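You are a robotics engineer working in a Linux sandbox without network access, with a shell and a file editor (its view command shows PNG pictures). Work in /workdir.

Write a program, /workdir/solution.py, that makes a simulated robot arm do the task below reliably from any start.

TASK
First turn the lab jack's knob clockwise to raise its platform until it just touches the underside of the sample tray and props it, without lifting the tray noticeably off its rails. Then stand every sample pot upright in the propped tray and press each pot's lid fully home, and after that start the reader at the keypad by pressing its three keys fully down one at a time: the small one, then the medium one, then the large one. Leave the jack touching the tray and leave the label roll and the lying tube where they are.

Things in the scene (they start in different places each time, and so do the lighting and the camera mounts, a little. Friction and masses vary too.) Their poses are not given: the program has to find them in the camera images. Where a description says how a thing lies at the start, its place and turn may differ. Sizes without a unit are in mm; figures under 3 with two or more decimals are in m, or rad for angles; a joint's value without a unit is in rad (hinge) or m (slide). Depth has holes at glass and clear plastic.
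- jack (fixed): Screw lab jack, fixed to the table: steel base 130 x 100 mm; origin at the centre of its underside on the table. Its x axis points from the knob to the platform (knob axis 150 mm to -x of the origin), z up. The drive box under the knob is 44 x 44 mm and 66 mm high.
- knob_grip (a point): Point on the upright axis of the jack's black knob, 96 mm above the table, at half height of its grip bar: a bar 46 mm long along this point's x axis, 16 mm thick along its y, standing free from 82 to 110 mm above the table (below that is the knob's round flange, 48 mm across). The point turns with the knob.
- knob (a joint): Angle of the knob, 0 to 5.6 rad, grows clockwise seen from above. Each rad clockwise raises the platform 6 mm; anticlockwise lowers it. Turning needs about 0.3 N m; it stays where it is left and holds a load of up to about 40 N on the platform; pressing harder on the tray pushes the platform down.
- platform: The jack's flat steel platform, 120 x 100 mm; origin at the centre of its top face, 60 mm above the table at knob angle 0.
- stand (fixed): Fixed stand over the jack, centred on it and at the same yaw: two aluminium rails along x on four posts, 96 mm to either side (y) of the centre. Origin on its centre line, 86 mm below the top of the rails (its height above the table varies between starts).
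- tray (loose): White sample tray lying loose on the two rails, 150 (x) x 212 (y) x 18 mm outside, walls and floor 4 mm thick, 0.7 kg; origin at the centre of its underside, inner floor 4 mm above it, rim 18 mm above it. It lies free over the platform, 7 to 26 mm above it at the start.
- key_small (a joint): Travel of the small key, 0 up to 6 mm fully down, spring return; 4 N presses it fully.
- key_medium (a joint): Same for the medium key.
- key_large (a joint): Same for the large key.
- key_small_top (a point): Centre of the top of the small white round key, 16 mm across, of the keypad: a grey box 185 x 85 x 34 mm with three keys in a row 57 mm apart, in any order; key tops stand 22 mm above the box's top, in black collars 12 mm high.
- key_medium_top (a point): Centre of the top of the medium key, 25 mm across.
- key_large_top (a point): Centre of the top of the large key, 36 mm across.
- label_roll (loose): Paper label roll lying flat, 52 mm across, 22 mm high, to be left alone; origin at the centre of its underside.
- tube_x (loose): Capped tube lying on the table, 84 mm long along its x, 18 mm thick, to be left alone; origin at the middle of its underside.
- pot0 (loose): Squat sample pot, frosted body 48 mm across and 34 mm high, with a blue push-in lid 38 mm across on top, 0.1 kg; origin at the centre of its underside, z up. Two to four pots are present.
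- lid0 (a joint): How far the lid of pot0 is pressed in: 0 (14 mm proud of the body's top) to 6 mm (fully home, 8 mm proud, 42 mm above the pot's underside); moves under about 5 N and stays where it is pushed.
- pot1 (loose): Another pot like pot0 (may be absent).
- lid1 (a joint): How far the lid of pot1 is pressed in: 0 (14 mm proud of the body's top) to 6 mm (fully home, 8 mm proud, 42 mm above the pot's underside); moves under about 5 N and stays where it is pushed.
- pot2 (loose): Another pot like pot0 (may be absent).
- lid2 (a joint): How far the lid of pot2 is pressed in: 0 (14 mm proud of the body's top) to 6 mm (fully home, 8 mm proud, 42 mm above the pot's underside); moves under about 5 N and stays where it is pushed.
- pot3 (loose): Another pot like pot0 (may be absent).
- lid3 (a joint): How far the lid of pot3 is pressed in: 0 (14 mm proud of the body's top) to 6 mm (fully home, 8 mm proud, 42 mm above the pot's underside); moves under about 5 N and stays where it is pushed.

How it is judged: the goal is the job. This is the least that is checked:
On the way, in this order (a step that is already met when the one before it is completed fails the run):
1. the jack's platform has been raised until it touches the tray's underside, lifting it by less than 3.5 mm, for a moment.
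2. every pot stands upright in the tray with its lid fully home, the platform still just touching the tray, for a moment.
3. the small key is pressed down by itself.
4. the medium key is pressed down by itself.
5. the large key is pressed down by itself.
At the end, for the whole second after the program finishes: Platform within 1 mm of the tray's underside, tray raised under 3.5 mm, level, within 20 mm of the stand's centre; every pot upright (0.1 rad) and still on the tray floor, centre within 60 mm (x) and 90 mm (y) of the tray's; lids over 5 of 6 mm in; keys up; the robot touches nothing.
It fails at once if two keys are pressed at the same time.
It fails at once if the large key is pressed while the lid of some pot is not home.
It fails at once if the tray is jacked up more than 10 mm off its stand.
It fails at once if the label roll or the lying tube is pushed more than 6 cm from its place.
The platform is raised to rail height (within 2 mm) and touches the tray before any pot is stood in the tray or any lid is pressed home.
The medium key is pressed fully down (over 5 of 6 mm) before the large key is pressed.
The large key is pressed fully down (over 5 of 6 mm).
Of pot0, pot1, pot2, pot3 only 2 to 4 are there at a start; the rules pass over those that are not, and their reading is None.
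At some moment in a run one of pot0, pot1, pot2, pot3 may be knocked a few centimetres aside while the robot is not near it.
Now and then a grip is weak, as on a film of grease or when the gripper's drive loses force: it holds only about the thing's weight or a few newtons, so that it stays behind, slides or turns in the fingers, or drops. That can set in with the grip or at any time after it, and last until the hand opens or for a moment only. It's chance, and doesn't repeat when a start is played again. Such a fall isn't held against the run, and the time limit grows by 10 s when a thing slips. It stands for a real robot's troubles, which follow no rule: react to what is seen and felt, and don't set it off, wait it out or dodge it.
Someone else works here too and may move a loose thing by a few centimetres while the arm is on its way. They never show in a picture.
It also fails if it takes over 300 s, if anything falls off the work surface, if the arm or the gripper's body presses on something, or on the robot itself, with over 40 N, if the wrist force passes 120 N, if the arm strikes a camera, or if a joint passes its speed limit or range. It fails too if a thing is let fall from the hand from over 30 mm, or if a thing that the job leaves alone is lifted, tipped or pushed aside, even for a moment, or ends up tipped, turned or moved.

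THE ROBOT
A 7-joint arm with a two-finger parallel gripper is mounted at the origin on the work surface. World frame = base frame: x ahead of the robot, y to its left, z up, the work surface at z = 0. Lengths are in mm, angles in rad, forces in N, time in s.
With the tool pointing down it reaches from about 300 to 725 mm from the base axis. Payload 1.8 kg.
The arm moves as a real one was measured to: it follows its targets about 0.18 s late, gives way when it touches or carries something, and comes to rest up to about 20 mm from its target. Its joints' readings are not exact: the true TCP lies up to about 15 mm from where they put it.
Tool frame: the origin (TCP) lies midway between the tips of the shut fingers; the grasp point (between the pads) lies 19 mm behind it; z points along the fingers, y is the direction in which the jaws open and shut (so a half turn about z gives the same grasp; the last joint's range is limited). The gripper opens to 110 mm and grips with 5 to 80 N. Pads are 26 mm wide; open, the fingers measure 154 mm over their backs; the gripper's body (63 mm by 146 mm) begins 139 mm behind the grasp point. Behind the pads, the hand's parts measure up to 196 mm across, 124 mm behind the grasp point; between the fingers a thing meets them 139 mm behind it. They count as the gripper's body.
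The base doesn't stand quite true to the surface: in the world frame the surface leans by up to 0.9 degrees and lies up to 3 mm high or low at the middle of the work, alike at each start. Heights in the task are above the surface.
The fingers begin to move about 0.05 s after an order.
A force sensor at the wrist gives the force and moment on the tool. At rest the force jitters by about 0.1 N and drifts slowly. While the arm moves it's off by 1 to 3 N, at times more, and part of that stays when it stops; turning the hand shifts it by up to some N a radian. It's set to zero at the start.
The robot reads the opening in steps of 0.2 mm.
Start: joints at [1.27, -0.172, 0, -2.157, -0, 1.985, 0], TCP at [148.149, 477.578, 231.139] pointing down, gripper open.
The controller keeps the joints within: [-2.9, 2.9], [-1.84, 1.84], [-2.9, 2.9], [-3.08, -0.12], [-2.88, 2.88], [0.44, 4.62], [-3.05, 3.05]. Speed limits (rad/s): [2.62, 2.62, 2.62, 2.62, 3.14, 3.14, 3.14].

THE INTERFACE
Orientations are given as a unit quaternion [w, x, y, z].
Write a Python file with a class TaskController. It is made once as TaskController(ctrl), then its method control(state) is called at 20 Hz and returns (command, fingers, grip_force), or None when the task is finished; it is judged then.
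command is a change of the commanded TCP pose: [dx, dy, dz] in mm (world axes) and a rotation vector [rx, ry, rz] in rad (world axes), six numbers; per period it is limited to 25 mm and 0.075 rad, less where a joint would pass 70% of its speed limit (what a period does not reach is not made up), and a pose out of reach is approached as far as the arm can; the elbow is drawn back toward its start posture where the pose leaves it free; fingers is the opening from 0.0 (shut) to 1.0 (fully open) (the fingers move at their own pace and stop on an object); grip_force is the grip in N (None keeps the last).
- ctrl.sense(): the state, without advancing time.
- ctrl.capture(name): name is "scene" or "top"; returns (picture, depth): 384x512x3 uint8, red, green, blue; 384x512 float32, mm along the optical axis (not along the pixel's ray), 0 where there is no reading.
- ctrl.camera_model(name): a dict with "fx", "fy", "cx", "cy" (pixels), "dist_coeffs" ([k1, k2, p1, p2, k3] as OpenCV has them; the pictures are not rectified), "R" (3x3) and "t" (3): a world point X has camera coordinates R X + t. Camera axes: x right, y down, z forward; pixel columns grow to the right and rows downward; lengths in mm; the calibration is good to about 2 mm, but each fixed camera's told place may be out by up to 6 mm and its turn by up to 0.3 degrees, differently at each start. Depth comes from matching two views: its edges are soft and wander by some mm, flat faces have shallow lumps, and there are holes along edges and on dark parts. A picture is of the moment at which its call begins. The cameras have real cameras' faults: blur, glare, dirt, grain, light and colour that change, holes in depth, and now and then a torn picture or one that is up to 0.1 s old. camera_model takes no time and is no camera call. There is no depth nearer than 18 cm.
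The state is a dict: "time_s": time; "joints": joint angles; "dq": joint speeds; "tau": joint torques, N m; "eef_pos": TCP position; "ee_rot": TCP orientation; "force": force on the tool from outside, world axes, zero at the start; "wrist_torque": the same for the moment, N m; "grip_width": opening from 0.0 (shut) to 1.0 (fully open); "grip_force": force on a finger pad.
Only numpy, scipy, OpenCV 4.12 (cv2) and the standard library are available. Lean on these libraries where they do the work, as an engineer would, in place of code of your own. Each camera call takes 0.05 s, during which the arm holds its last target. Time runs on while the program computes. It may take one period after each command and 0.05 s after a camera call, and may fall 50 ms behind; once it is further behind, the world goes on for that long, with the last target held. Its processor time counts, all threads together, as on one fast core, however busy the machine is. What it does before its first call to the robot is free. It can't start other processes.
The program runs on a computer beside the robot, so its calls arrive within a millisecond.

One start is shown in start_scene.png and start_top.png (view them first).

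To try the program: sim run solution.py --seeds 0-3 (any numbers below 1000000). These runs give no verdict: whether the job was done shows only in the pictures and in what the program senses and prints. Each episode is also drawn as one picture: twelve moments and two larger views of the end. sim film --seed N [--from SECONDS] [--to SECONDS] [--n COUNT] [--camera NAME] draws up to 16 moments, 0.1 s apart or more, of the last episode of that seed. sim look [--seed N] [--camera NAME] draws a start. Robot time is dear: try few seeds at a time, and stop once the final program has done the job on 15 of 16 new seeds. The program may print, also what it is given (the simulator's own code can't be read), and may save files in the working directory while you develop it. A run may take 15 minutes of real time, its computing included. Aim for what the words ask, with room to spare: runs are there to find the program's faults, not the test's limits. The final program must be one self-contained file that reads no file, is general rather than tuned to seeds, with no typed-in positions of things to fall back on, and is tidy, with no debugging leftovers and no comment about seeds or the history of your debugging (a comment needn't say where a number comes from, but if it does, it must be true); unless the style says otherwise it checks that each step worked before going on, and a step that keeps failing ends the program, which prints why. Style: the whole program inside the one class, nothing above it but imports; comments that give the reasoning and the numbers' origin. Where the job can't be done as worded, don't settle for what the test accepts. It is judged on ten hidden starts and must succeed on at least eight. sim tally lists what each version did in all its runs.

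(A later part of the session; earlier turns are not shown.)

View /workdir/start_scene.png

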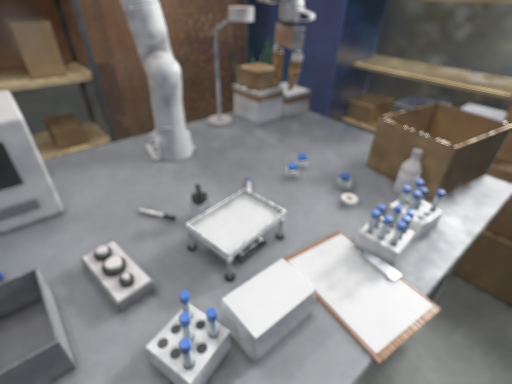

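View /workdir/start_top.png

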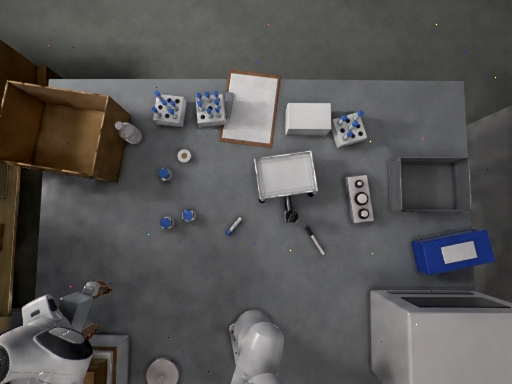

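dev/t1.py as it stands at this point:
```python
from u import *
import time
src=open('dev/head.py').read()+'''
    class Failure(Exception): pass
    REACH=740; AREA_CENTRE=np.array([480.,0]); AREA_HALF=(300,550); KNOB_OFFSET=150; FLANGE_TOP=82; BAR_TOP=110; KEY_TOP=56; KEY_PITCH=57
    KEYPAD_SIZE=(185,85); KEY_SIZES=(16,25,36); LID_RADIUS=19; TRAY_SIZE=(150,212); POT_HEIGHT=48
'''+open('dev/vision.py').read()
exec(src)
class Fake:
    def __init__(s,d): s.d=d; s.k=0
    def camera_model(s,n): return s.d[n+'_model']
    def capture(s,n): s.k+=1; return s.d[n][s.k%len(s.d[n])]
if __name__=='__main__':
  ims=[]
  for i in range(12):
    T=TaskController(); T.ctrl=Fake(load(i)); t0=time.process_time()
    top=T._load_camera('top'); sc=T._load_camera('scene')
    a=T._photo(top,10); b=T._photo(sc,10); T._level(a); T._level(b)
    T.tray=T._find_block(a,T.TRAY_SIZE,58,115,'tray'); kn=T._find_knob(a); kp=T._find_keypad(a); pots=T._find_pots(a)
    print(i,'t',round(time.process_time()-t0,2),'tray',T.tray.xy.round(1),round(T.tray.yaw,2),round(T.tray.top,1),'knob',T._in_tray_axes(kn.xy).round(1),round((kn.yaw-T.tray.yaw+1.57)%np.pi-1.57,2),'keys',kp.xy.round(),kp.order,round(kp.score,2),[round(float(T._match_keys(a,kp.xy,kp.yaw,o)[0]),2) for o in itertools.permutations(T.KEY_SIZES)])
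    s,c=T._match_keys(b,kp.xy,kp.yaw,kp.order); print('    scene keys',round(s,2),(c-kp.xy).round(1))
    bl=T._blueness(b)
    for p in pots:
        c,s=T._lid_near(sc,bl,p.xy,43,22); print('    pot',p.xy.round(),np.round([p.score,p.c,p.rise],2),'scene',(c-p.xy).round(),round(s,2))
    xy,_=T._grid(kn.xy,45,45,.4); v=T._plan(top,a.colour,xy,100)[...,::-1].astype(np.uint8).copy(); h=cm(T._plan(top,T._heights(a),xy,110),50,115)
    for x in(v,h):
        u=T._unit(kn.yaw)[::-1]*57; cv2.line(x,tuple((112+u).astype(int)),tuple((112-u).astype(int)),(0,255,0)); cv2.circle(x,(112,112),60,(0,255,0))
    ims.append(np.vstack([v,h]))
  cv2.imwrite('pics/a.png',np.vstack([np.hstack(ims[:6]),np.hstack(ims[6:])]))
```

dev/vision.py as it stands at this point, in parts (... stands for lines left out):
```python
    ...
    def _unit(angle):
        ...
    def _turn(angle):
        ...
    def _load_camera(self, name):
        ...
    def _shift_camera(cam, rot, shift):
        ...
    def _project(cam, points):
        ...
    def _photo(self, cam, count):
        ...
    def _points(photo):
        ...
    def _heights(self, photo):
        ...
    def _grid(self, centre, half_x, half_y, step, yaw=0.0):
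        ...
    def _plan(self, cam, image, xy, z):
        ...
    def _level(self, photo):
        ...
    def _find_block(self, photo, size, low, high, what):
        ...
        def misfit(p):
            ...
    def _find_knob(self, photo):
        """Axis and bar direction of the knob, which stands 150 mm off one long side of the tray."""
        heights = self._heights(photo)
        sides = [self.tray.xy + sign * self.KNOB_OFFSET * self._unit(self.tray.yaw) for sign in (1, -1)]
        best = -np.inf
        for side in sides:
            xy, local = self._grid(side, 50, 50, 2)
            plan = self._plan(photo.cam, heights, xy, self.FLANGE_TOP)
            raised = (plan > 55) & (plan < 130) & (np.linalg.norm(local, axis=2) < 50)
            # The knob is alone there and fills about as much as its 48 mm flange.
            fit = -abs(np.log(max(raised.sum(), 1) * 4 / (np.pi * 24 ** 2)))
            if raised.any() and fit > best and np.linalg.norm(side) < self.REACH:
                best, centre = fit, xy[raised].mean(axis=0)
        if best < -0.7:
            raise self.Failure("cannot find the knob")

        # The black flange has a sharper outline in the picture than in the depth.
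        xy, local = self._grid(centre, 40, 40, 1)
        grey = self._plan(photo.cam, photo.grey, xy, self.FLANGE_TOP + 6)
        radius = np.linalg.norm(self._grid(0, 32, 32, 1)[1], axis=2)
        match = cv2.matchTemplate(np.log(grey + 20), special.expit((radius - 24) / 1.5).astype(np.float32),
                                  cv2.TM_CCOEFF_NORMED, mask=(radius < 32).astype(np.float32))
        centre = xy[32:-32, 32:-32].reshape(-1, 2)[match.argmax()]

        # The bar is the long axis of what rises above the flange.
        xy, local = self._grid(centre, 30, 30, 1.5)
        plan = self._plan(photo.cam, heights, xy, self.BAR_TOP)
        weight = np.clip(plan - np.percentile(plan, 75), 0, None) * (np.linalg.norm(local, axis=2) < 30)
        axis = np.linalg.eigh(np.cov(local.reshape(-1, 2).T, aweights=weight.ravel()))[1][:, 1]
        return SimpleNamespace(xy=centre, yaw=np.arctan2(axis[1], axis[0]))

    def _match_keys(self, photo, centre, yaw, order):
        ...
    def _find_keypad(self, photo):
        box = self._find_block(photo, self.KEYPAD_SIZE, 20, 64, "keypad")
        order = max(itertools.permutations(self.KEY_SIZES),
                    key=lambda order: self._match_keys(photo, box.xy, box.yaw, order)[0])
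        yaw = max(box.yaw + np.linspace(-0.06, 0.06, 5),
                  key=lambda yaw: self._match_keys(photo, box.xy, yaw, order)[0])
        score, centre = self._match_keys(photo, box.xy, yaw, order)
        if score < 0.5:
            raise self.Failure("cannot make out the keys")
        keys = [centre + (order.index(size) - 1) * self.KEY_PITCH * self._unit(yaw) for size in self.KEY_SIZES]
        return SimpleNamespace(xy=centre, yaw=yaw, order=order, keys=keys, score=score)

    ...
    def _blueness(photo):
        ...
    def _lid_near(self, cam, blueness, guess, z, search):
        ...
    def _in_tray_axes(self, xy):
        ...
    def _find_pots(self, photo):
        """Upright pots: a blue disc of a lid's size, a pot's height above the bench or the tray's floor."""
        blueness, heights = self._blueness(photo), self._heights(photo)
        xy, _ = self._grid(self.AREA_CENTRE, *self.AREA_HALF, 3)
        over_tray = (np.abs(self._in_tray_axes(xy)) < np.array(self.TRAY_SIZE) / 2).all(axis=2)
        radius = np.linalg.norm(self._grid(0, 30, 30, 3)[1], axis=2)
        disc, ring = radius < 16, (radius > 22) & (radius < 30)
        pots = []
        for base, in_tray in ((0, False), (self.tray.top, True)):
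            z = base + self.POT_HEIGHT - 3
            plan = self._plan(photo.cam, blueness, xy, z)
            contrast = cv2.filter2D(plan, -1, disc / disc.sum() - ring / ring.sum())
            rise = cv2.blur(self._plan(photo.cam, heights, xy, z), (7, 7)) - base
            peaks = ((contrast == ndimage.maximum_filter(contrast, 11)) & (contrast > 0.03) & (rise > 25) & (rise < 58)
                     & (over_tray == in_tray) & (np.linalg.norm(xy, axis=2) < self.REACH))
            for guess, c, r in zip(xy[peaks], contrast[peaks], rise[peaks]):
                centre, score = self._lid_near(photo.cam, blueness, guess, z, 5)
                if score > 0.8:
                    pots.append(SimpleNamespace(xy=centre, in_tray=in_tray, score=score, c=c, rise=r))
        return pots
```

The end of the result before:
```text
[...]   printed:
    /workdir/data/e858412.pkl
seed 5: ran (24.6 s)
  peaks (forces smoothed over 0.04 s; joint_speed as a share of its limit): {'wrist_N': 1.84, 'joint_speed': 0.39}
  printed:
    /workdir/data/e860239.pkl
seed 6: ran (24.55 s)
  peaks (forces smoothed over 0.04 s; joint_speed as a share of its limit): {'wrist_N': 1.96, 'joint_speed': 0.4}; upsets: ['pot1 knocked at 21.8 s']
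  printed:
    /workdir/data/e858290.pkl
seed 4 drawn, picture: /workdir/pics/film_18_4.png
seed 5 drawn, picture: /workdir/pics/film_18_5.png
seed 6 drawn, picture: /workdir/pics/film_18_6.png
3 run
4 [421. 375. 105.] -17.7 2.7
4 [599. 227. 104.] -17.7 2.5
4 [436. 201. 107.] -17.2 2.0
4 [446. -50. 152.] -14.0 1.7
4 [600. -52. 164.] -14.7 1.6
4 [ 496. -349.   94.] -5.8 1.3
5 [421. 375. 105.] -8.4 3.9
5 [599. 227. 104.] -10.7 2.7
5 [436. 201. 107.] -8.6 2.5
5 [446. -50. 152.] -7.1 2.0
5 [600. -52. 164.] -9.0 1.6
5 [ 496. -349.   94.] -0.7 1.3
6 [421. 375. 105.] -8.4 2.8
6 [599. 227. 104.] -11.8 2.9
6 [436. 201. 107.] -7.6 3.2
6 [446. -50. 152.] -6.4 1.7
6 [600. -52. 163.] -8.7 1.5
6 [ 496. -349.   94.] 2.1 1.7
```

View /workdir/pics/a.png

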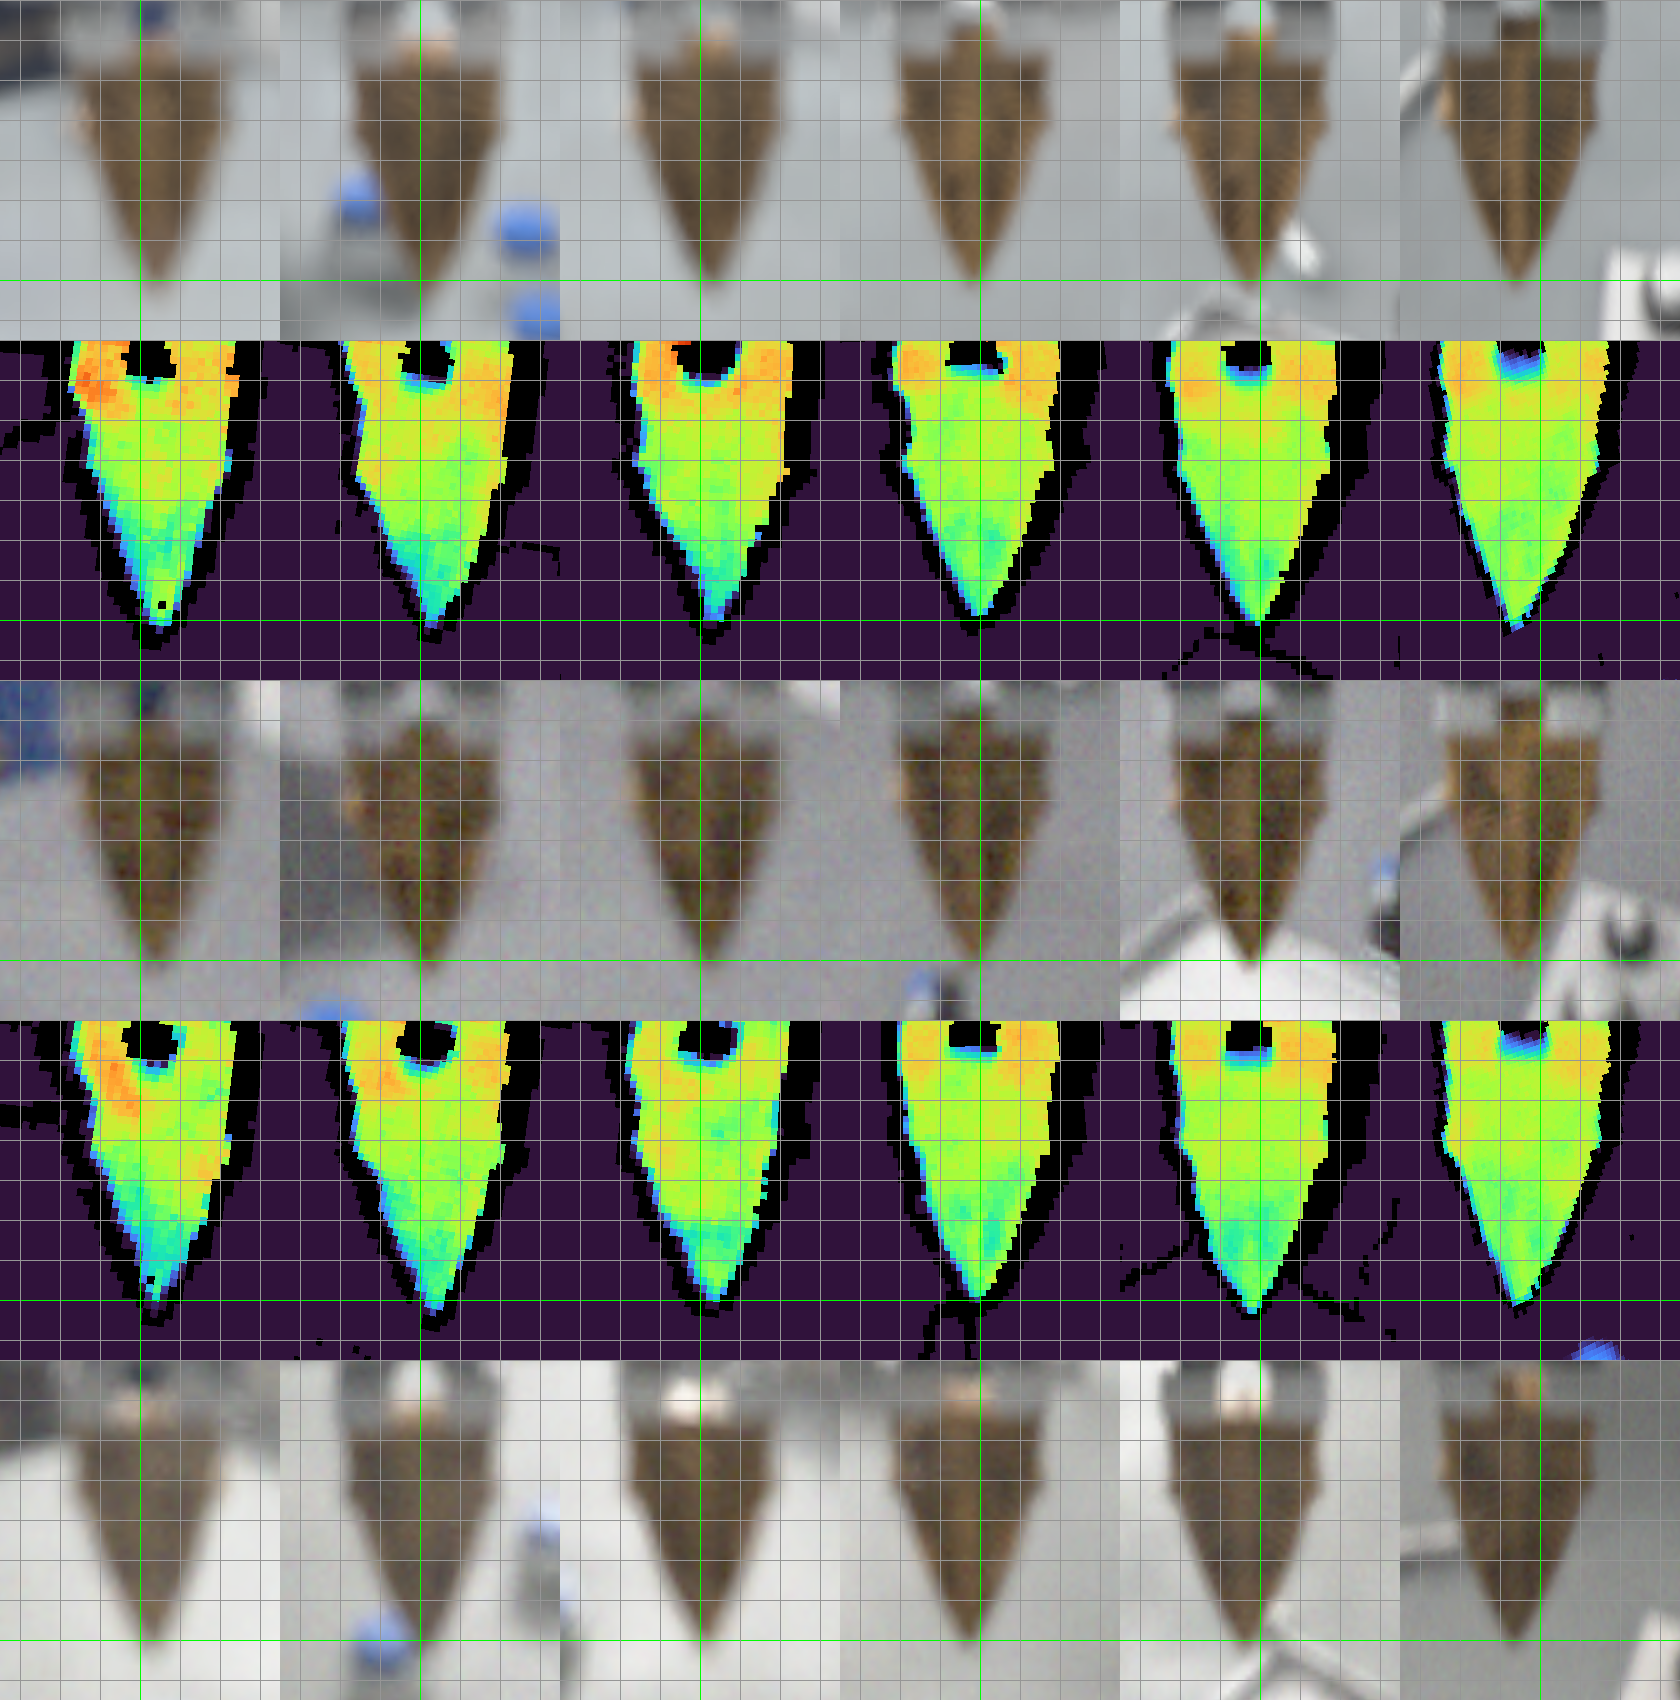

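```bash
cd /workdir; python3 - <<'E'
s=open('dev/vision.py').read()
a=s.index("        # The black flange has a sharper"); b=s.index("        # The bar is the long axis")
s=s[:a]+s[b:]
s=s.replace("raised = (plan > 55) & (plan < 130)","raised = (plan > 60) & (plan < 130)")
s=s.replace("keys=keys, score=score)","keys=keys)")
s=s.replace('''            for guess, c, r in zip(xy[peaks], contrast[peaks], rise[peaks]):''','''            for guess in xy[peaks]:''')
s=s.replace("in_tray=in_tray, score=score, c=c, rise=r))","in_tray=in_tray, z=z))")
s+='''
    def _find_fingertips(self, photo, tcp, axes):
        """Where the scene camera sees the tip of the shut fingers, whose flat side faces it."""
        side = np.sign((photo.cam.origin - tcp) @ axes[:, 0])
        local = (self._points(photo) - tcp) @ axes
        ahead = side * local[..., 0]
        core = (np.abs(ahead - 13) < 40) & (np.abs(local[..., 1]) < 25) & (np.abs(local[..., 2] + 65) < 25)
        if core.sum() < 50:
            return None
        face = np.median(ahead[core])
        y, z = np.meshgrid(np.arange(-75.0, 76), np.arange(-120.0, 41))
        pixels = self._project(photo.cam, tcp + np.dstack([np.full_like(y, side * face), y, z]) @ axes.T)
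        seen = cv2.remap((np.abs(ahead - face) < 20).astype(np.float32), pixels.astype(np.float32), None,
                         cv2.INTER_LINEAR)
        y, z = y[30:-30, 30:-30], z[30:-30, 30:-30]
        wedge = special.expit(np.interp(-z, *self.FINGER_OUTLINE, left=-9) - np.abs(y)).astype(np.float32)
        match = cv2.matchTemplate(seen, wedge, cv2.TM_CCOEFF_NORMED)
        row, column = np.unravel_index(match.argmax(), match.shape)
        if match.max() < 0.8:
            return None
        return tcp + axes @ [side * (face - self.PAD_WIDTH / 2), column - 30, row - 30]

    def _register_scene(self, photo, pots):
        """Map between the two cameras' bench coordinates, from the keys and lids that both see."""
        score, keys = self._match_keys(photo, self.keypad.xy, self.keypad.yaw, self.keypad.order)
        pairs = [(self.keypad.xy, keys)] * 2 if score > 0.6 else []  # three keys: worth two lids
        blueness = self._blueness(photo)
        for pot in pots:
            lid, score = self._lid_near(photo.cam, blueness, pot.xy, pot.z - 2, 22)
            if score > 0.8:
                pairs.append((pot.xy, lid))
        if not pairs:
            raise self.Failure("the two cameras see nothing in common")
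        top, scene = np.moveaxis(np.array(pairs), 1, 0) @ [1, 1j]
        # A similarity, as complex numbers; the 100 mm prior keeps turn and scale small if the marks lie close.
        spread = top - top.mean()
        slope = np.vdot(spread, scene - top) / (np.vdot(spread, spread).real + 100 ** 2)
        self.scene_fit = (top.mean(), (scene - top).mean(), slope)

    def _scene_offset(self, xy):
        """Scene camera's minus top camera's idea of a place."""
        middle, shift, slope = self.scene_fit
        offset = shift + slope * (complex(*xy) - middle)
        return np.array([offset.real, offset.imag])

    def _lift_gauge(self):
        """Reference picture of the tray on its rails, and how its pixels would change per mm of lift."""
        photo, cam = self._photo(self.scene, 12), self.scene
        rays = cam.rays @ cam.rot
        with np.errstate(divide="ignore", invalid="ignore"):
            rim = cam.origin + rays * ((self.tray.top + 12 - cam.origin[2]) / rays[..., 2:])
        inside = np.abs(self._in_tray_axes(rim[..., :2] - self._scene_offset(self.tray.xy)))
        mask = (inside < np.array(self.TRAY_SIZE) / 2 + 4).all(axis=2) & (rays[..., 2] < 0)
        rows, columns = np.nonzero(mask)
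        window = np.s_[max(rows.min() - 12, 0):rows.max() + 12, max(columns.min() - 12, 0):columns.max() + 12]
        middle = np.r_[self.tray.xy, self.tray.top]
        flow = self._project(cam, middle + [0, 0, 1]) - self._project(cam, middle)
        gauge = SimpleNamespace(window=window, mask=mask[window], flow=flow)
        gauge.reference = self._detail(photo.grey[window])
        down, right = np.gradient(gauge.reference)
        gauge.slope = -(right * flow[0] + down * flow[1])
        self._hide(gauge, self.knob.xy, 45, self.FLANGE_TOP - 10, 200)
        return gauge

    def _hide(self, gauge, xy, radius, low, high):
        """Leave an upright cylinder's pixels out of the lift gauge."""
        ring = [np.r_[xy + self._scene_offset(xy) + radius * self._unit(a), z]
                for a in np.arange(12) * np.pi / 6 for z in (low, high)]
        pixels = self._project(self.scene, ring) - [gauge.window[1].start, gauge.window[0].start]
        cover = cv2.fillConvexPoly(np.zeros(gauge.mask.shape, np.uint8), cv2.convexHull(pixels.astype(np.int32)), 1)
        gauge.mask = gauge.mask & (cover == 0)

    @staticmethod
    def _detail(grey):
        """Band-passed log brightness: edges stay, while exposure changes and soft shadows go."""
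        log = np.log(grey.astype(np.float32) + 10)
        return cv2.GaussianBlur(log, (0, 0), 0.8) - cv2.GaussianBlur(log, (0, 0), 2.5)

    def _read_lift(self, gauge, frames):
        """Lift of the tray in mm (1 mm is a quarter of a pixel): robust Lucas-Kanade along the vertical."""
        pictures = [self.ctrl.capture("scene")[0][gauge.window].mean(axis=2) for _ in range(frames)]
        detail = self._detail(np.median(pictures, axis=0))
        design = np.c_[gauge.slope[gauge.mask], gauge.reference[gauge.mask]]
        lift, weight = 0.0, np.ones(len(design))
        for _ in range(5):
            back = ndimage.shift(detail, -lift * gauge.flow[::-1], mode="nearest")
            change = (back - gauge.reference)[gauge.mask]
            fit = np.linalg.lstsq(design * weight[:, None], change * weight, rcond=None)[0]
            lift += fit[0]
            residual = np.abs(change - design @ fit)
            weight = 1 / np.hypot(1, residual / (4 * np.median(residual) + 1e-4))
        return lift
'''
open('dev/vision.py','w').write(s)
E
cat > dev/consts.py <<'E'
    """Props the tray with the lab jack, loads and closes the pots, then starts the reader."""

    class Failure(Exception):
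        """A step cannot be completed; the message says why."""

    # Sizes from the task description, mm.
    TRAY_SIZE, KEYPAD_SIZE = (150, 212), (185, 85)
    KNOB_OFFSET, FLANGE_TOP, BAR_TOP, BAR_THICKNESS, JACK_PITCH = 150, 82, 110, 16, 6
    POT_RADIUS, POT_HEIGHT, LID_RADIUS, LID_TRAVEL = 24, 48, 19, 6
    KEY_SIZES, KEY_PITCH, KEY_TOP, KEY_TRAVEL = (16, 25, 36), 57, 56, 6
    FULL_OPENING, PAD_WIDTH = 110, 26
    PERIOD, LAG = 0.05, 0.18

    # Things are looked for wherever the arm can get at them, in front of its base.
    REACH, AREA_CENTRE, AREA_HALF = 740, np.array([480.0, 0.0]), (300, 550)
    # Half width of the shut fingers against the distance from their tip, read off scene camera pictures.
    FINGER_OUTLINE = ((-2, 0, 20, 40, 60, 80, 110), (0, 3, 13, 22, 30, 36, 38))
    # Tucked in and to the right, the arm leaves the top camera a clear view of the work.
    PARK = np.array([310.0, -150.0, 190.0])
    # The fingertips travel above the knob (110) and the lids in the tray (86 + 4 + 48 at most).
    TRAVEL_Z = 170
    # Fingertips above a pot's underside: the pads cover most of its 34 mm body and keep off the bench.
    GRIP_HEIGHT = 11
    # Enough lift to be sure of contact, and about half of the 2 mm allowed above the rails.
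    LIFT_TARGET = 0.9

    def __init__(self, ctrl):
        cv2.setNumThreads(1)
        self.ctrl = ctrl
        self.script = self._job()
        self.state = None
        self.opening, self.squeeze = self.FULL_OPENING, 30.0
        self.hand_offsets = []

    def control(self, state):
        self.state = state
        try:
            next(self.script)
        except StopIteration:
            return None
        except self.Failure as failure:
            self._say(f"giving up: {failure}")
            return None
        return self._command(), self.opening / self.FULL_OPENING, self.squeeze

    def _say(self, text):
        print(f"[{self.state['time_s']:5.1f} s] {text}")

E
cat > dev/motion.py <<'E'

    # ------------------------------------------------------------------ moving

    @staticmethod
    def _attitude(yaw, tilt=0.0):
        """Tool pointing down, its x axis at this yaw, then tilted about the jaws' axis."""
        return Rotation.from_euler("ZYX", [yaw, tilt, np.pi])

    def _measured_attitude(self):
        return Rotation.from_quat(self.state["ee_rot"], scalar_first=True)

    def _width(self):
        return self.state["grip_width"] * self.FULL_OPENING

    def _start_servo(self):
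        axis = self._measured_attitude().as_matrix()[:, 0]
        self.goal = np.r_[self.state["eef_pos"], np.arctan2(axis[1], axis[0]), 0]  # x, y, z, yaw, tilt
        self.sent_pos, self.sent_rot = self.goal[:3].copy(), self._attitude(self.goal[3])
        self.trim, self.twist = np.zeros(3), np.zeros(3)
        self.servo = np.ones(3)
        self.history = []

    def _command(self):
        """One period's command. The arm sticks some mm short of its target, so an integrator trims that away."""
        now = self.state["time_s"]
        self.history = self.history[-12:] + [np.r_[now, self.goal]]
        past = np.array(self.history)
        due = np.array([np.interp(now - self.LAG, past[:, 0], column) for column in past[:, 1:].T])
        # At speed the error is mostly lag, which must not be integrated.
        calm = np.abs(self.goal - due) < [14, 14, 14, 0.03, 0.03]
        if calm[3:].all():
            error = np.clip(due[:3] - self.state["eef_pos"], -5, 5)
            self.trim += 0.2 * error * (np.abs(error) > 0.4) * self.servo * (calm[:3] & calm[:2].all())
            self.trim = np.clip(self.trim, -30, 30)
            error = (self._attitude(*due[3:]) * self._measured_attitude().inv()).as_rotvec()
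            if calm.all() and self.servo.all():
                self.twist += 0.1 * (error - np.clip(error, -0.015, 0.015))
        position = self.goal[:3] + self.trim
        rotation = Rotation.from_rotvec(self.twist) * self._attitude(*self.goal[3:])
        command = np.r_[position - self.sent_pos, (rotation * self.sent_rot.inv()).as_rotvec()]
        self.sent_pos, self.sent_rot = position, rotation
        return command

    def _offset(self, xy):
        """Seen minus reported fingertip position, interpolated between the places where it was measured."""
        if not self.hand_offsets:
            return np.zeros(3)
        places, offsets = map(np.array, zip(*self.hand_offsets))
        return np.average(offsets, axis=0, weights=1 / (((places - xy) ** 2).sum(axis=1) + 60 ** 2) ** 1.5)

    def _tip(self):
        """Fingertips in bench coordinates."""
        return self.state["eef_pos"] + self._offset(self.state["eef_pos"][:2])

    def _nearest_yaw(self, yaw, xy, period=np.pi):
        """Of the equivalent yaws, the least turn that keeps the last joint (azimuth - yaw) in range."""
        options = yaw + period * np.arange(-4, 5)
        options = options[np.abs(np.arctan2(xy[1], xy[0]) - options) < 2.7]
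        return options[np.argmin(np.abs(options - self.goal[3]))]

    def _wait(self, seconds):
        for _ in range(round(seconds / self.PERIOD)):
            yield

    def _glide(self, goal, speed=300.0, abort=None):
        """Smooth straight move of the goal; False if `abort` cut it short."""
        start, way = self.goal.copy(), goal - self.goal
        length = np.linalg.norm(way[:3])
        # The profile peaks at 1.5 times the mean: 0.9 rad/s then stays under 0.075 rad a period.
        seconds = max(length / speed * 1.5, np.sqrt(length / 250), np.linalg.norm(way[3:]) / 0.9)
        for u in np.linspace(0, 1, int(np.ceil(seconds / self.PERIOD)) + 1)[1:]:
            self.goal = start + way * u * u * (3 - 2 * u)
            yield
            if abort and abort():
                return False
        return True

    def _move(self, xy, z, yaw=None, tilt=0.0, **options):
        """Move the fingertips to a place given in bench coordinates."""
        position = np.r_[xy, z] - self._offset(xy)
        return (yield from self._glide(np.r_[position, self.goal[3] if yaw is None else yaw, tilt], **options))

    def _rise(self, z, **options):
        goal = self.goal.copy()
        goal[2] = max(goal[2], z - self._offset(goal[:2])[2])
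        return (yield from self._glide(goal, **options))

    def _settle(self, tolerance=1.2):
        yield from self._wait(0.2)
        for _ in range(30):
            if np.abs(self.goal[:3] - self.state["eef_pos"]).max() < tolerance:
                return
            yield

    def _travel(self, xy, z, yaw=None):
        """Up, across and down again, clear of everything on the way."""
        yield from self._rise(self.TRAVEL_Z)
        yield from self._move(xy, max(z, self.TRAVEL_Z), yaw)
        yield from self._move(xy, z)

    def _set_jaws(self, opening, squeeze=None):
        """Order an opening and wait until the fingers have stopped; returns the width they reached."""
        self.opening, self.squeeze = opening, squeeze or self.squeeze
        widths = []
        while len(widths) < 5 or (np.ptp(widths[-4:]) > 0.3 and len(widths) < 60):
            yield
            widths.append(self._width())
        return widths[-1]

    def _tare(self):
        """The force reading at rest, which drifts and shifts with each move."""
        readings = []
        for _ in range(4):
            yield
            readings.append(self.state["force"])
        self.force_zero = np.mean(readings, axis=0)

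    def _force(self):
        return self.state["force"] - self.force_zero

    def _descend(self, z, speed, limit):
        """Lower the fingertips to z; True if they met more than `limit` N on the way."""
        floor = z - self._offset(self.goal[:2])[2]
        self.servo = np.array([1.0, 1.0, 0.0])
        touched = False
        # Ends on the measured height, since the arm trails its goal by lag and friction.
        while not touched and self.state["eef_pos"][2] > floor + 0.5 and self.goal[2] > floor - 30:
            self.goal[2] -= min(speed, 12 + 3 * (self.state["eef_pos"][2] - floor)) * self.PERIOD
            yield
            touched = self._force()[2] > limit
        if not touched:
            self._hold_height(2.0)
        return touched

    def _hold_height(self, relief):
        """Adopt the measured height as the goal, taking `relief` mm of push off the command."""
        self.trim[2] += self.goal[2] - self.state["eef_pos"][2] + relief
        self.goal[2] = self.state["eef_pos"][2]

    def _back_off(self, z, **options):
        """Leave a contact straight upward."""
        self._hold_height(0)
        self.trim[2] = 0
        self.servo = np.ones(3)
        return (yield from self._rise(z, **options))

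    def _calibrate_hand(self, xy, z):
        """Show the shut fingers to the scene camera here and note how far off the joints' readings are."""
        self.opening = 0
        towards = self.scene.origin[:2] - xy
        yield from self._travel(xy, z, self._nearest_yaw(np.arctan2(towards[1], towards[0]), xy))
        for attempt in range(3):
            yield from self._wait(0.5)
            # Freeze the trim, so that the arm stands still for the pictures.
            self.servo = np.zeros(3)
            yield from self._wait(0.2)
            photo, state = self._photo(self.scene, 6), self.ctrl.sense()
            self.servo = np.ones(3)
            tip = self._find_fingertips(photo, state["eef_pos"], self._measured_attitude().as_matrix())
            if tip is not None:
                offset = tip - np.r_[self._scene_offset(tip[:2]), 0] - state["eef_pos"]
                self.hand_offsets.append((state["eef_pos"][:2], offset))
                self._say(f"hand offset {offset.round(1)} mm")
                return
            yield from self._rise(z + 25 * (attempt + 1))
        raise self.Failure("cannot see the fingers to correct the arm's readings")

    # ------------------------------------------------------------------ the job

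    def _job(self):
        self._start_servo()
        self._survey()
        yield
        yield from self._prop_tray()
        yield from self._load_pots()
        yield from self._close_lids()
        yield from self._start_reader()
        yield from self._rise(self.TRAVEL_Z)
        yield from self._wait(0.3)
        self._say("done")

    def _survey(self):
        """Find everything while the arm still stands aside."""
        self.top, self.scene = self._load_camera("top"), self._load_camera("scene")
        for attempts_left in (2, 1, 0):
            above, aslant = self._photo(self.top, 16), self._photo(self.scene, 10)
            self._level(above)
            self._level(aslant)
            try:
                self.tray = self._find_block(above, self.TRAY_SIZE, 58, 115, "tray")
                self.knob = self._find_knob(above)
                self.keypad = self._find_keypad(above)
                pots = self._find_pots(above)
                if not 2 <= len(pots) <= 4:
                    raise self.Failure(f"{len(pots)} pots seen, but there are two to four")
                self._register_scene(aslant, pots)
                break
            except self.Failure:
                if not attempts_left:
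                    raise
        self.pot_count = len(pots)
        points = self._points(above).reshape(-1, 3)
        self.tall_things = points[(points[:, 2] > 60) & (points[:, 0] > 280)]
        self._say(f"tray at {self.tray.xy.round()}, floor {self.tray.top:.0f} mm high; {len(pots)} pots; "
                  f"keys in the order {self.keypad.order}")

    # ------------------------------------------------------------------ jack

    def _yield_sideways(self):
        """Follow the side force, so that the hand centres itself on the knob's axis."""
        force = self._force()[:2]
        self.goal[:2] += 0.06 * np.clip(force - np.clip(force, -1.5, 1.5), -12, 12)

    def _grip_knob(self):
        """Grip the bar with the wrist wound back as far as it goes, to leave room for the turn."""
        azimuth = np.arctan2(self.knob.xy[1], self.knob.xy[0])
        yaw = self.knob.yaw + np.pi * np.floor((azimuth + 2.85 - self.knob.yaw) / np.pi)
        self.opening = 50
        yield from self._move(self.knob.xy, self.BAR_TOP + 18, yaw)
        yield from self._settle()
        yield from self._tare()
        if (yield from self._descend(self.FLANGE_TOP + 7, 30, 5)):
            if self._tip()[2] > self.FLANGE_TOP + 14:
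                return False
            self._hold_height(8)  # on the flange: lift off it
        self.servo, self.opening, self.squeeze = np.zeros(3), 0, 50
        for _ in range(24):
            self._yield_sideways()
            yield
        return abs(self._width() - self.BAR_THICKNESS) < 4

    def _release_knob(self):
        yield from self._set_jaws(50)
        self.goal[:2], self.trim[:2] = self.state["eef_pos"][:2], self.sent_pos[:2] - self.state["eef_pos"][:2]
        yield from self._back_off(self.BAR_TOP + 18)

    def _turn_knob(self):
        """Turn until the tray has lifted by the target. Returns 'propped', 'wound up' or 'slipped'."""
        firm, lifts = self._width(), [0, 0]
        start, start_turned = self.state["joints"][6], self.turned

        def step(angle):
            self.goal[3] -= angle
            self._yield_sideways()
            yield
            # A weak grip shows as the bar prying the fingers apart.
            if abs(self._width() - firm) < 1:
                axis = self._measured_attitude().as_matrix()[:, 0]
                self.knob.yaw = np.arctan2(axis[1], axis[0])
                self.turned = start_turned + self.state["joints"][6] - start
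            if self.turned * self.JACK_PITCH > self.tray.top - 64 + 5:
                raise self.Failure("the platform should be at the tray by now, but the tray has not moved")
            if abs(self._width() - firm) > 3:
                return "slipped"
            return "wound up" if self.state["joints"][6] > 2.85 else None

        for _ in range(12):
            # 0.03 rad per picture is 1.8 mm/s, which the lag turns into 0.4 mm of overrun.
            while not self.contact_seen and min(lifts[-2:]) < 0.3:
                if trouble := (yield from step(0.03)):
                    return trouble
                lifts.append(self._read_lift(self.gauge, 1))
            for _ in range(8):
                yield from step(0)
            lift, lifts = self._read_lift(self.gauge, 8), [0, 0]
            self._say(f"knob turned {self.turned:.2f} rad, tray lifted {lift:.2f} mm")
            if abs(lift - self.LIFT_TARGET) < 0.25:
                return "propped"
            self.contact_seen = lift > 0.3
            if self.contact_seen:
                for _ in range(8):
                    if trouble := (yield from step(np.clip(self.LIFT_TARGET - lift, -1, 1) / self.JACK_PITCH / 8)):
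                        return trouble
        raise self.Failure("the tray's lift does not settle")

    def _prop_tray(self):
        yield from self._calibrate_hand(self.knob.xy, self.BAR_TOP + 40)
        self.turned, self.gauge, self.contact_seen = 0.0, None, False
        for _ in range(7):
            if (yield from self._grip_knob()):
                self.gauge = self.gauge or self._lift_gauge()
                outcome = yield from self._turn_knob()
            else:
                outcome = "missed"
            self._say(f"knob: {outcome}")
            yield from self._release_knob()
            if outcome == "propped":
                return
            if outcome == "missed":
                yield from self._park()
                self.knob = self._find_knob(self._photo(self.top, 12))
                yield from self._travel(self.knob.xy, self.TRAVEL_Z)
        raise self.Failure("cannot keep hold of the knob")

    # ------------------------------------------------------------------ pots

    def _park(self):
        yield from self._rise(self.TRAVEL_Z)
        yield from self._move(self.PARK[:2], self.PARK[2], self._nearest_yaw(self.goal[3], self.PARK, 2 * np.pi)
                              if abs(self.goal[3]) < 2 else 0.0, speed=400)
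        yield from self._wait(0.2)

    def _look(self):
        """From the parking place, find the pots anew, and what stands around them."""
        yield from self._park()
        above, aslant = self._photo(self.top, 8), self._photo(self.scene, 3)
        pots, blueness = self._find_pots(above), self._blueness(aslant)
        for pot in pots:
            pot.sighting = self._sight(blueness, pot)
        points = self._points(above).reshape(-1, 3)
        self.obstacles = np.vstack([points[(points[:, 2] > 8) & (points[:, 2] < 150)], self.tall_things])
        self.last_photo = above
        return pots

    def _sight(self, blueness, pot):
        return self._lid_near(self.scene, blueness, pot.xy + self._scene_offset(pot.xy), pot.z - 2, 12)

    def _has_moved(self, pot):
        """With the arm over a pot only the scene camera sees it: is it still where it was?"""
        before, clarity = pot.sighting
        now, score = self._sight(self._blueness(self._photo(self.scene, 3)), pot)
        return clarity > 0.7 and (np.linalg.norm(now - before) > 5 or score < clarity - 0.25)

    def _clearance(self, xy, yaw, opening, tip_z):
        """Least horizontal gap between the open hand and anything but the pot at xy."""
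        local = self.obstacles - np.r_[xy, tip_z]
        distance = np.hypot(local[:, 0], local[:, 1])
        local = local[(distance < 160) & ((distance > self.POT_RADIUS + 10) | (local[:, 2] > 50))]
        x, y = np.abs(local[:, :2] @ self._turn(yaw)).T
        # Soft depth edges make things look lower than they are, hence the 8 mm.
        up = local[:, 2] + 8
        body = up > 135
        half_x = np.where(body, 32, self.PAD_WIDTH / 2)
        half_y = np.where(body, 98, opening / 2 + np.interp(up, *self.FINGER_OUTLINE))
        gaps = np.hypot(np.clip(x - half_x, 0, None), np.clip(y - half_y, 0, None))
        return gaps[up > 0].min(initial=100)

    def _plan_grasp(self, pot):
        """Jaw direction and opening with the most room, preferring a wide opening and a short turn."""
        options = []
        for opening, bonus in ((76, 6), (64, 0)):
            for angle in np.arange(12) * np.pi / 12:
                yaw = self._nearest_yaw(self.tray.yaw + angle, pot.xy)
                room = self._clearance(pot.xy, yaw, opening, self.GRIP_HEIGHT)
                options.append((min(room, 25) + bonus - 2 * abs(yaw - self.goal[3]), yaw, opening))
        return max(options)[1:]

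    def _free_slot(self, pots):
        """A place in the tray for the next pot, over the platform and as far as needed from the others."""
        taken = [self._in_tray_axes(pot.xy) for pot in pots if pot.in_tray]
        # Four places over the 120 x 100 mm platform, 14 mm between pots across and room for a finger along.
        homes = np.array([[31, 43], [-31, -43], [-31, 43], [31, -43]])
        spots = self._grid(0, 35, 63, 2)[1].reshape(-1, 2)
        cost = np.min(np.linalg.norm(spots[:, None] - homes, axis=2) + 0.1 * np.arange(4), axis=1)
        for other in taken:
            x, y = np.abs(spots - other).T
            to_pot = np.hypot(x, y) - 2 * self.POT_RADIUS
            to_finger = np.hypot(np.clip(x - 13, 0, None), np.clip(y - 46, 0, None)) - self.POT_RADIUS
            cost += 10 * np.clip(10 - np.minimum(to_pot, to_finger), 0, None)
        return self.tray.xy + self._turn(self.tray.yaw) @ spots[cost.argmin()]

    def _pick(self, pot):
        yaw, self.opening = self._plan_grasp(pot)
        yield from self._travel(pot.xy, self.POT_HEIGHT + 45, yaw)
        yield from self._settle(2)
        if self._has_moved(pot):
            return "it has been moved"
        yield from self._tare()
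        if (yield from self._descend(self.GRIP_HEIGHT, 60, 5)) and self._tip()[2] > self.GRIP_HEIGHT + 5:
            return "the fingers met something on the way down"
        self.servo = np.zeros(3)
        width = yield from self._set_jaws(0, 35)
        if abs(width - 2 * self.POT_RADIUS) > 4:
            return f"the fingers closed to {width:.0f} mm"
        return None

    def _dropped(self):
        return self._width() < 2 * self.LID_RADIUS - 6

    def _place(self, slot):
        # High enough to clear what lies under the way even if the pot slides down to its lid.
        start = self._tip()[:2]
        along = np.clip((self.obstacles[:, :2] - start) @ (slot - start) / np.sum((slot - start) ** 2), 0, 1)
        under = np.linalg.norm(self.obstacles[:, :2] - start - along[:, None] * (slot - start), axis=1) < 45
        height = max(self.obstacles[under, 2].max(initial=0), self.tray.top + 14) + self.GRIP_HEIGHT + 35
        yaw = self._nearest_yaw(self.tray.yaw, slot)
        if not ((yield from self._back_off(height, speed=200, abort=self._dropped))
                and (yield from self._move(slot, height, yaw, abort=self._dropped))):
            return "it slipped out of the fingers"
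        yield from self._settle()
        yield from self._tare()
        rest = self.tray.top + self.GRIP_HEIGHT
        touched = (yield from self._descend(rest + 12, 35, 3)) or (yield from self._descend(rest - 9, 12, 2.5))
        if self._dropped():
            return "it slipped out of the fingers"
        if not touched:
            return "it did not meet the tray's floor"
        self._say(f"pot set down {self._tip()[2] - rest:+.1f} mm from the expected height")
        self.servo = np.zeros(3)
        self._hold_height(3)
        return None

    def _load_pots(self):
        pots = yield from self._look()
        yield from self._calibrate_hand(self.tray.xy, self.tray.top + 75)
        yield from self._calibrate_hand(np.mean([pot.xy for pot in pots], axis=0), self.POT_HEIGHT + 70)
        for _ in range(self.pot_count + 7):
            waiting = [pot for pot in pots if not pot.in_tray]
            if len(pots) >= self.pot_count and not waiting:
                self.pots = pots
                return
            if waiting:
                pot = min(waiting, key=lambda pot: np.linalg.norm(pot.xy - self.tray.xy))
                trouble = (yield from self._pick(pot)) or (yield from self._place(self._free_slot(pots)))
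                if trouble:
                    self._say(f"pot at {pot.xy.round()}: {trouble}")
                yield from self._set_jaws(max(self.opening, 62))
                yield from self._back_off(self._tip()[2] + 45, speed=100)
            pots = yield from self._look()
            self._say(f"pots {[(self._in_tray_axes(p.xy) if p.in_tray else p.xy).round().tolist() for p in pots]}")
        raise self.Failure("cannot get every pot upright into the tray")

    # ------------------------------------------------------------------ pressing

    def _press(self, top, force):
        """Press with the shut fingers on something `top` high; returns the heights of first touch and of the stop."""
        yield from self._settle()
        yield from self._tare()
        if not (yield from self._descend(top + 8, 35, 4)):
            yield from self._descend(top - 16, 10, 1.5)
        first = self._tip()[2]
        self.servo = np.zeros(3)
        for _ in range(80):
            lacking = force - self._force()[2]
            if lacking < 0.5:
                break
            self.goal[2] -= np.clip(0.1 * lacking, 0.2, 0.6)
            yield
        yield from self._wait(0.3)
        stop, reached = self._tip()[2], self._force()[2]
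        yield from self._back_off(top + 25, speed=120)
        self._say(f"press: first {first - top:+.1f} stop {stop - top:+.1f} force {reached:.1f}")
        return first, stop

    def _close_lids(self):
        self.opening = 0
        top = self.tray.top + self.POT_HEIGHT
        yield from self._rise(top + 25)
        for pot in self.pots:
            yield from self._move(pot.xy, top + 35, self._nearest_yaw(self.tray.yaw, pot.xy))
            self._say(f"moved {self._has_moved(pot)}")
            yield from self._press(top, 15)
        pots = yield from self._look()
        for pot in pots:
            self._hide(self.gauge, pot.xy, 34, self.tray.top, top + 5)
        self._say(f"lift {self._read_lift(self.gauge, 8):.2f} {[self._in_tray_axes(p.xy).round().tolist() for p in pots]}")

    def _start_reader(self):
        yield from self._calibrate_hand(self.keypad.xy, self.KEY_TOP + 50)
        for key in self.keypad.keys:
            yield from self._move(key, self.KEY_TOP + 22)
            yield from self._press(self.KEY_TOP, 10)
E
cat > dev/hook.py <<'E'


import pickle as _pk, time as _tm, traceback as _tb
_Base=TaskController
class TaskController(_Base):
    def __init__(s,ctrl):
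        super().__init__(ctrl); s.L=[]; s.lifts=[]; s.looks=[]
    def control(s,st):
        try: r=super().control(st)
        except Exception:
            print(_tb.format_exc()); r=None
        s.L.append((st,s.goal.copy(),s.trim.copy(),s.opening))
        if r is None or (st['time_s']>290 and not hasattr(s,'saved')):
            s.saved=1
            f='/workdir/data/r%d.pkl'%(int(_tm.time()*1000)%10000000)
            _pk.dump(dict(L=s.L,lifts=s.lifts,looks=s.looks[-12:],v={k:getattr(s,k,None) for k in('tray','knob','keypad','gauge','hand_offsets','scene_fit')},cams=[{k:v for k,v in vars(c).items() if k!='rays'} for c in (s.top,s.scene)]),open(f,'wb')); print(f)
        return r
    def _read_lift(s,g,n):
        v=super()._read_lift(g,n); s.lifts.append((s.state['time_s'],s.turned,v,n,s.state['wrist_torque'][2])); return v
    def _find_pots(s,ph):
        s.looks.append((s.state['time_s'],ph.colour.astype(np.uint8),ph.depth.astype(np.float32))); return super()._find_pots(ph)
    def _release_knob(s):
        print('   knob felt-seen',(s._tip()-np.r_[s.knob.xy,0]).round(1),'F',s._force().round(1),'w',s._width())
        yield from super()._release_knob()
E
cat > dev/go.sh <<'E'
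#!/bin/bash
cd /workdir
[ -f dev/motion.py ] && cat dev/head.py dev/consts.py dev/vision.py dev/motion.py > solution.py
cat solution.py dev/hook.py $2 > dev/run.py
sim run dev/run.py --seeds $1 | tee /tmp/o
awk '/^seed [0-9]+:/{s=$2; sub(":","",s)} /data\/r[0-9]+.pkl/{system("mv "$1" /workdir/data/run"s".pkl")}' /tmp/o
E
chmod +x dev/go.sh; dev/go.sh 0-1
```

```text
seed 0: ran (103.51 s, 0.46 s of it while the program computed)
  peaks (forces smoothed over 0.04 s; joint_speed as a share of its limit): {'wrist_N': 15.37, 'joint_speed': 0.4}; upsets: ['pot1 knocked at 52.8 s']
  printed:
    [  0.0 s] tray at [591. -36.], floor 85 mm high; 2 pots; keys in the order (25, 36, 16)
    [  5.6 s] hand offset [-3.5 14.4 -1. ] mm
    [ 20.2 s] knob turned 2.71 rad, tray lifted 1.04 mm
    [ 20.2 s] knob: propped
       knob felt-seen [-10.5  10.6  86.1] F [-1.3  3.4  2.9] w 14.185520361990951
    [ 26.1 s] hand offset [-1.2 16.5 -3.1] mm
    [ 29.6 s] hand offset [-8.2 16.4 -5.8] mm
    [ 42.0 s] pot set down -4.0 mm from the expected height
    [ 44.8 s] pots [[626.0, 341.0], [40.0, 46.0]]
    [ 58.2 s] pot set down -4.0 mm from the expected height
    [ 61.2 s] pots [[49.0, 46.0], [-27.0, -39.0]]
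    [ 63.0 s] moved False
    [ 69.6 s] press: first +3.6 stop -2.6 force 14.6
    [ 70.3 s] moved False
    [ 77.0 s] press: first +5.5 stop -1.0 force 14.9
    [ 78.8 s] lift 1.31 [[49.0, 46.0], [-28.0, -38.0]]
    [ 82.2 s] hand offset [ 3.2 13.4 -1. ] mm
    [ 89.3 s] press: first +3.3 stop -3.3 force 9.6
    [ 94.6 s] press: first +1.9 stop -4.9 force 10.0
    [101.3 s] press: first +1.6 stop -4.0 force 9.6
    [102.2 s] done
    /workdir/data/r5338837.pkl
seed 1: ran (147.54 s, 0.39 s of it while the program computed)
  peaks (forces smoothed over 0.04 s; joint_speed as a share of its limit): {'wrist_N': 15.48, 'joint_speed': 0.48}; upsets: ['pot2 knocked at 60.0 s']
  printed:
    [  0.0 s] tray at [600.  25.], floor 86 mm high; 3 pots; keys in the order (16, 36, 25)
    [  5.5 s] hand offset [-14.5  18.9  -2. ] mm
    [ 22.0 s] knob: wound up
       knob felt-seen [-8.6 -0.7 85.2] F [-2.8  0.4  4.5] w 14.185520361990951
    [ 35.5 s] knob turned 3.73 rad, tray lifted 1.05 mm
    [ 35.5 s] knob: propped
       knob felt-seen [-0.5 -3.  85.4] F [-2.9 -0.1  4.1] w 13.936651583710407
    [ 41.6 s] hand offset [-13.1  20.6  -3. ] mm
    [ 44.7 s] hand offset [-20.   18.6  -4.8] mm
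    [ 57.6 s] pot set down -0.8 mm from the expected height
    [ 60.7 s] pots [[431.0, 324.0], [555.0, 329.0], [9.0, 77.0]]
    [ 77.5 s] pot set down -3.7 mm from the expected height
    [ 80.3 s] pots [[431.0, 324.0], [-24.0, -43.0], [9.0, 77.0]]
    [ 95.5 s] pot set down -1.0 mm from the expected height
    [ 98.5 s] pots [[-24.0, -43.0], [9.0, 77.0], [36.0, -43.0]]
    [100.6 s] moved False
    [106.7 s] press: first +5.1 stop -0.2 force 14.9
    [107.4 s] moved False
    [113.1 s] press: first +5.8 stop +0.8 force 15.1
    [113.8 s] moved False
    [119.4 s] press: first +7.6 stop +0.8 force 15.0
    [121.2 s] lift 1.82 [[-25.0, -43.0], [9.0, 77.0], [35.0, -43.0]]
    [124.8 s] hand offset [-7. 23. -4.] mm
    [132.0 s] press: first -1.0 stop -7.4 force 9.6
    [139.4 s] press: first +0.4 stop -5.4 force 9.9
    [145.3 s] press: first -0.4 stop -6.1 force 9.8
    [146.2 s] done
    /workdir/data/r5428416.pkl
seed 0 drawn, picture: /workdir/pics/film_20_0.png
seed 1 drawn, picture: /workdir/pics/film_20_1.png
2 run
```

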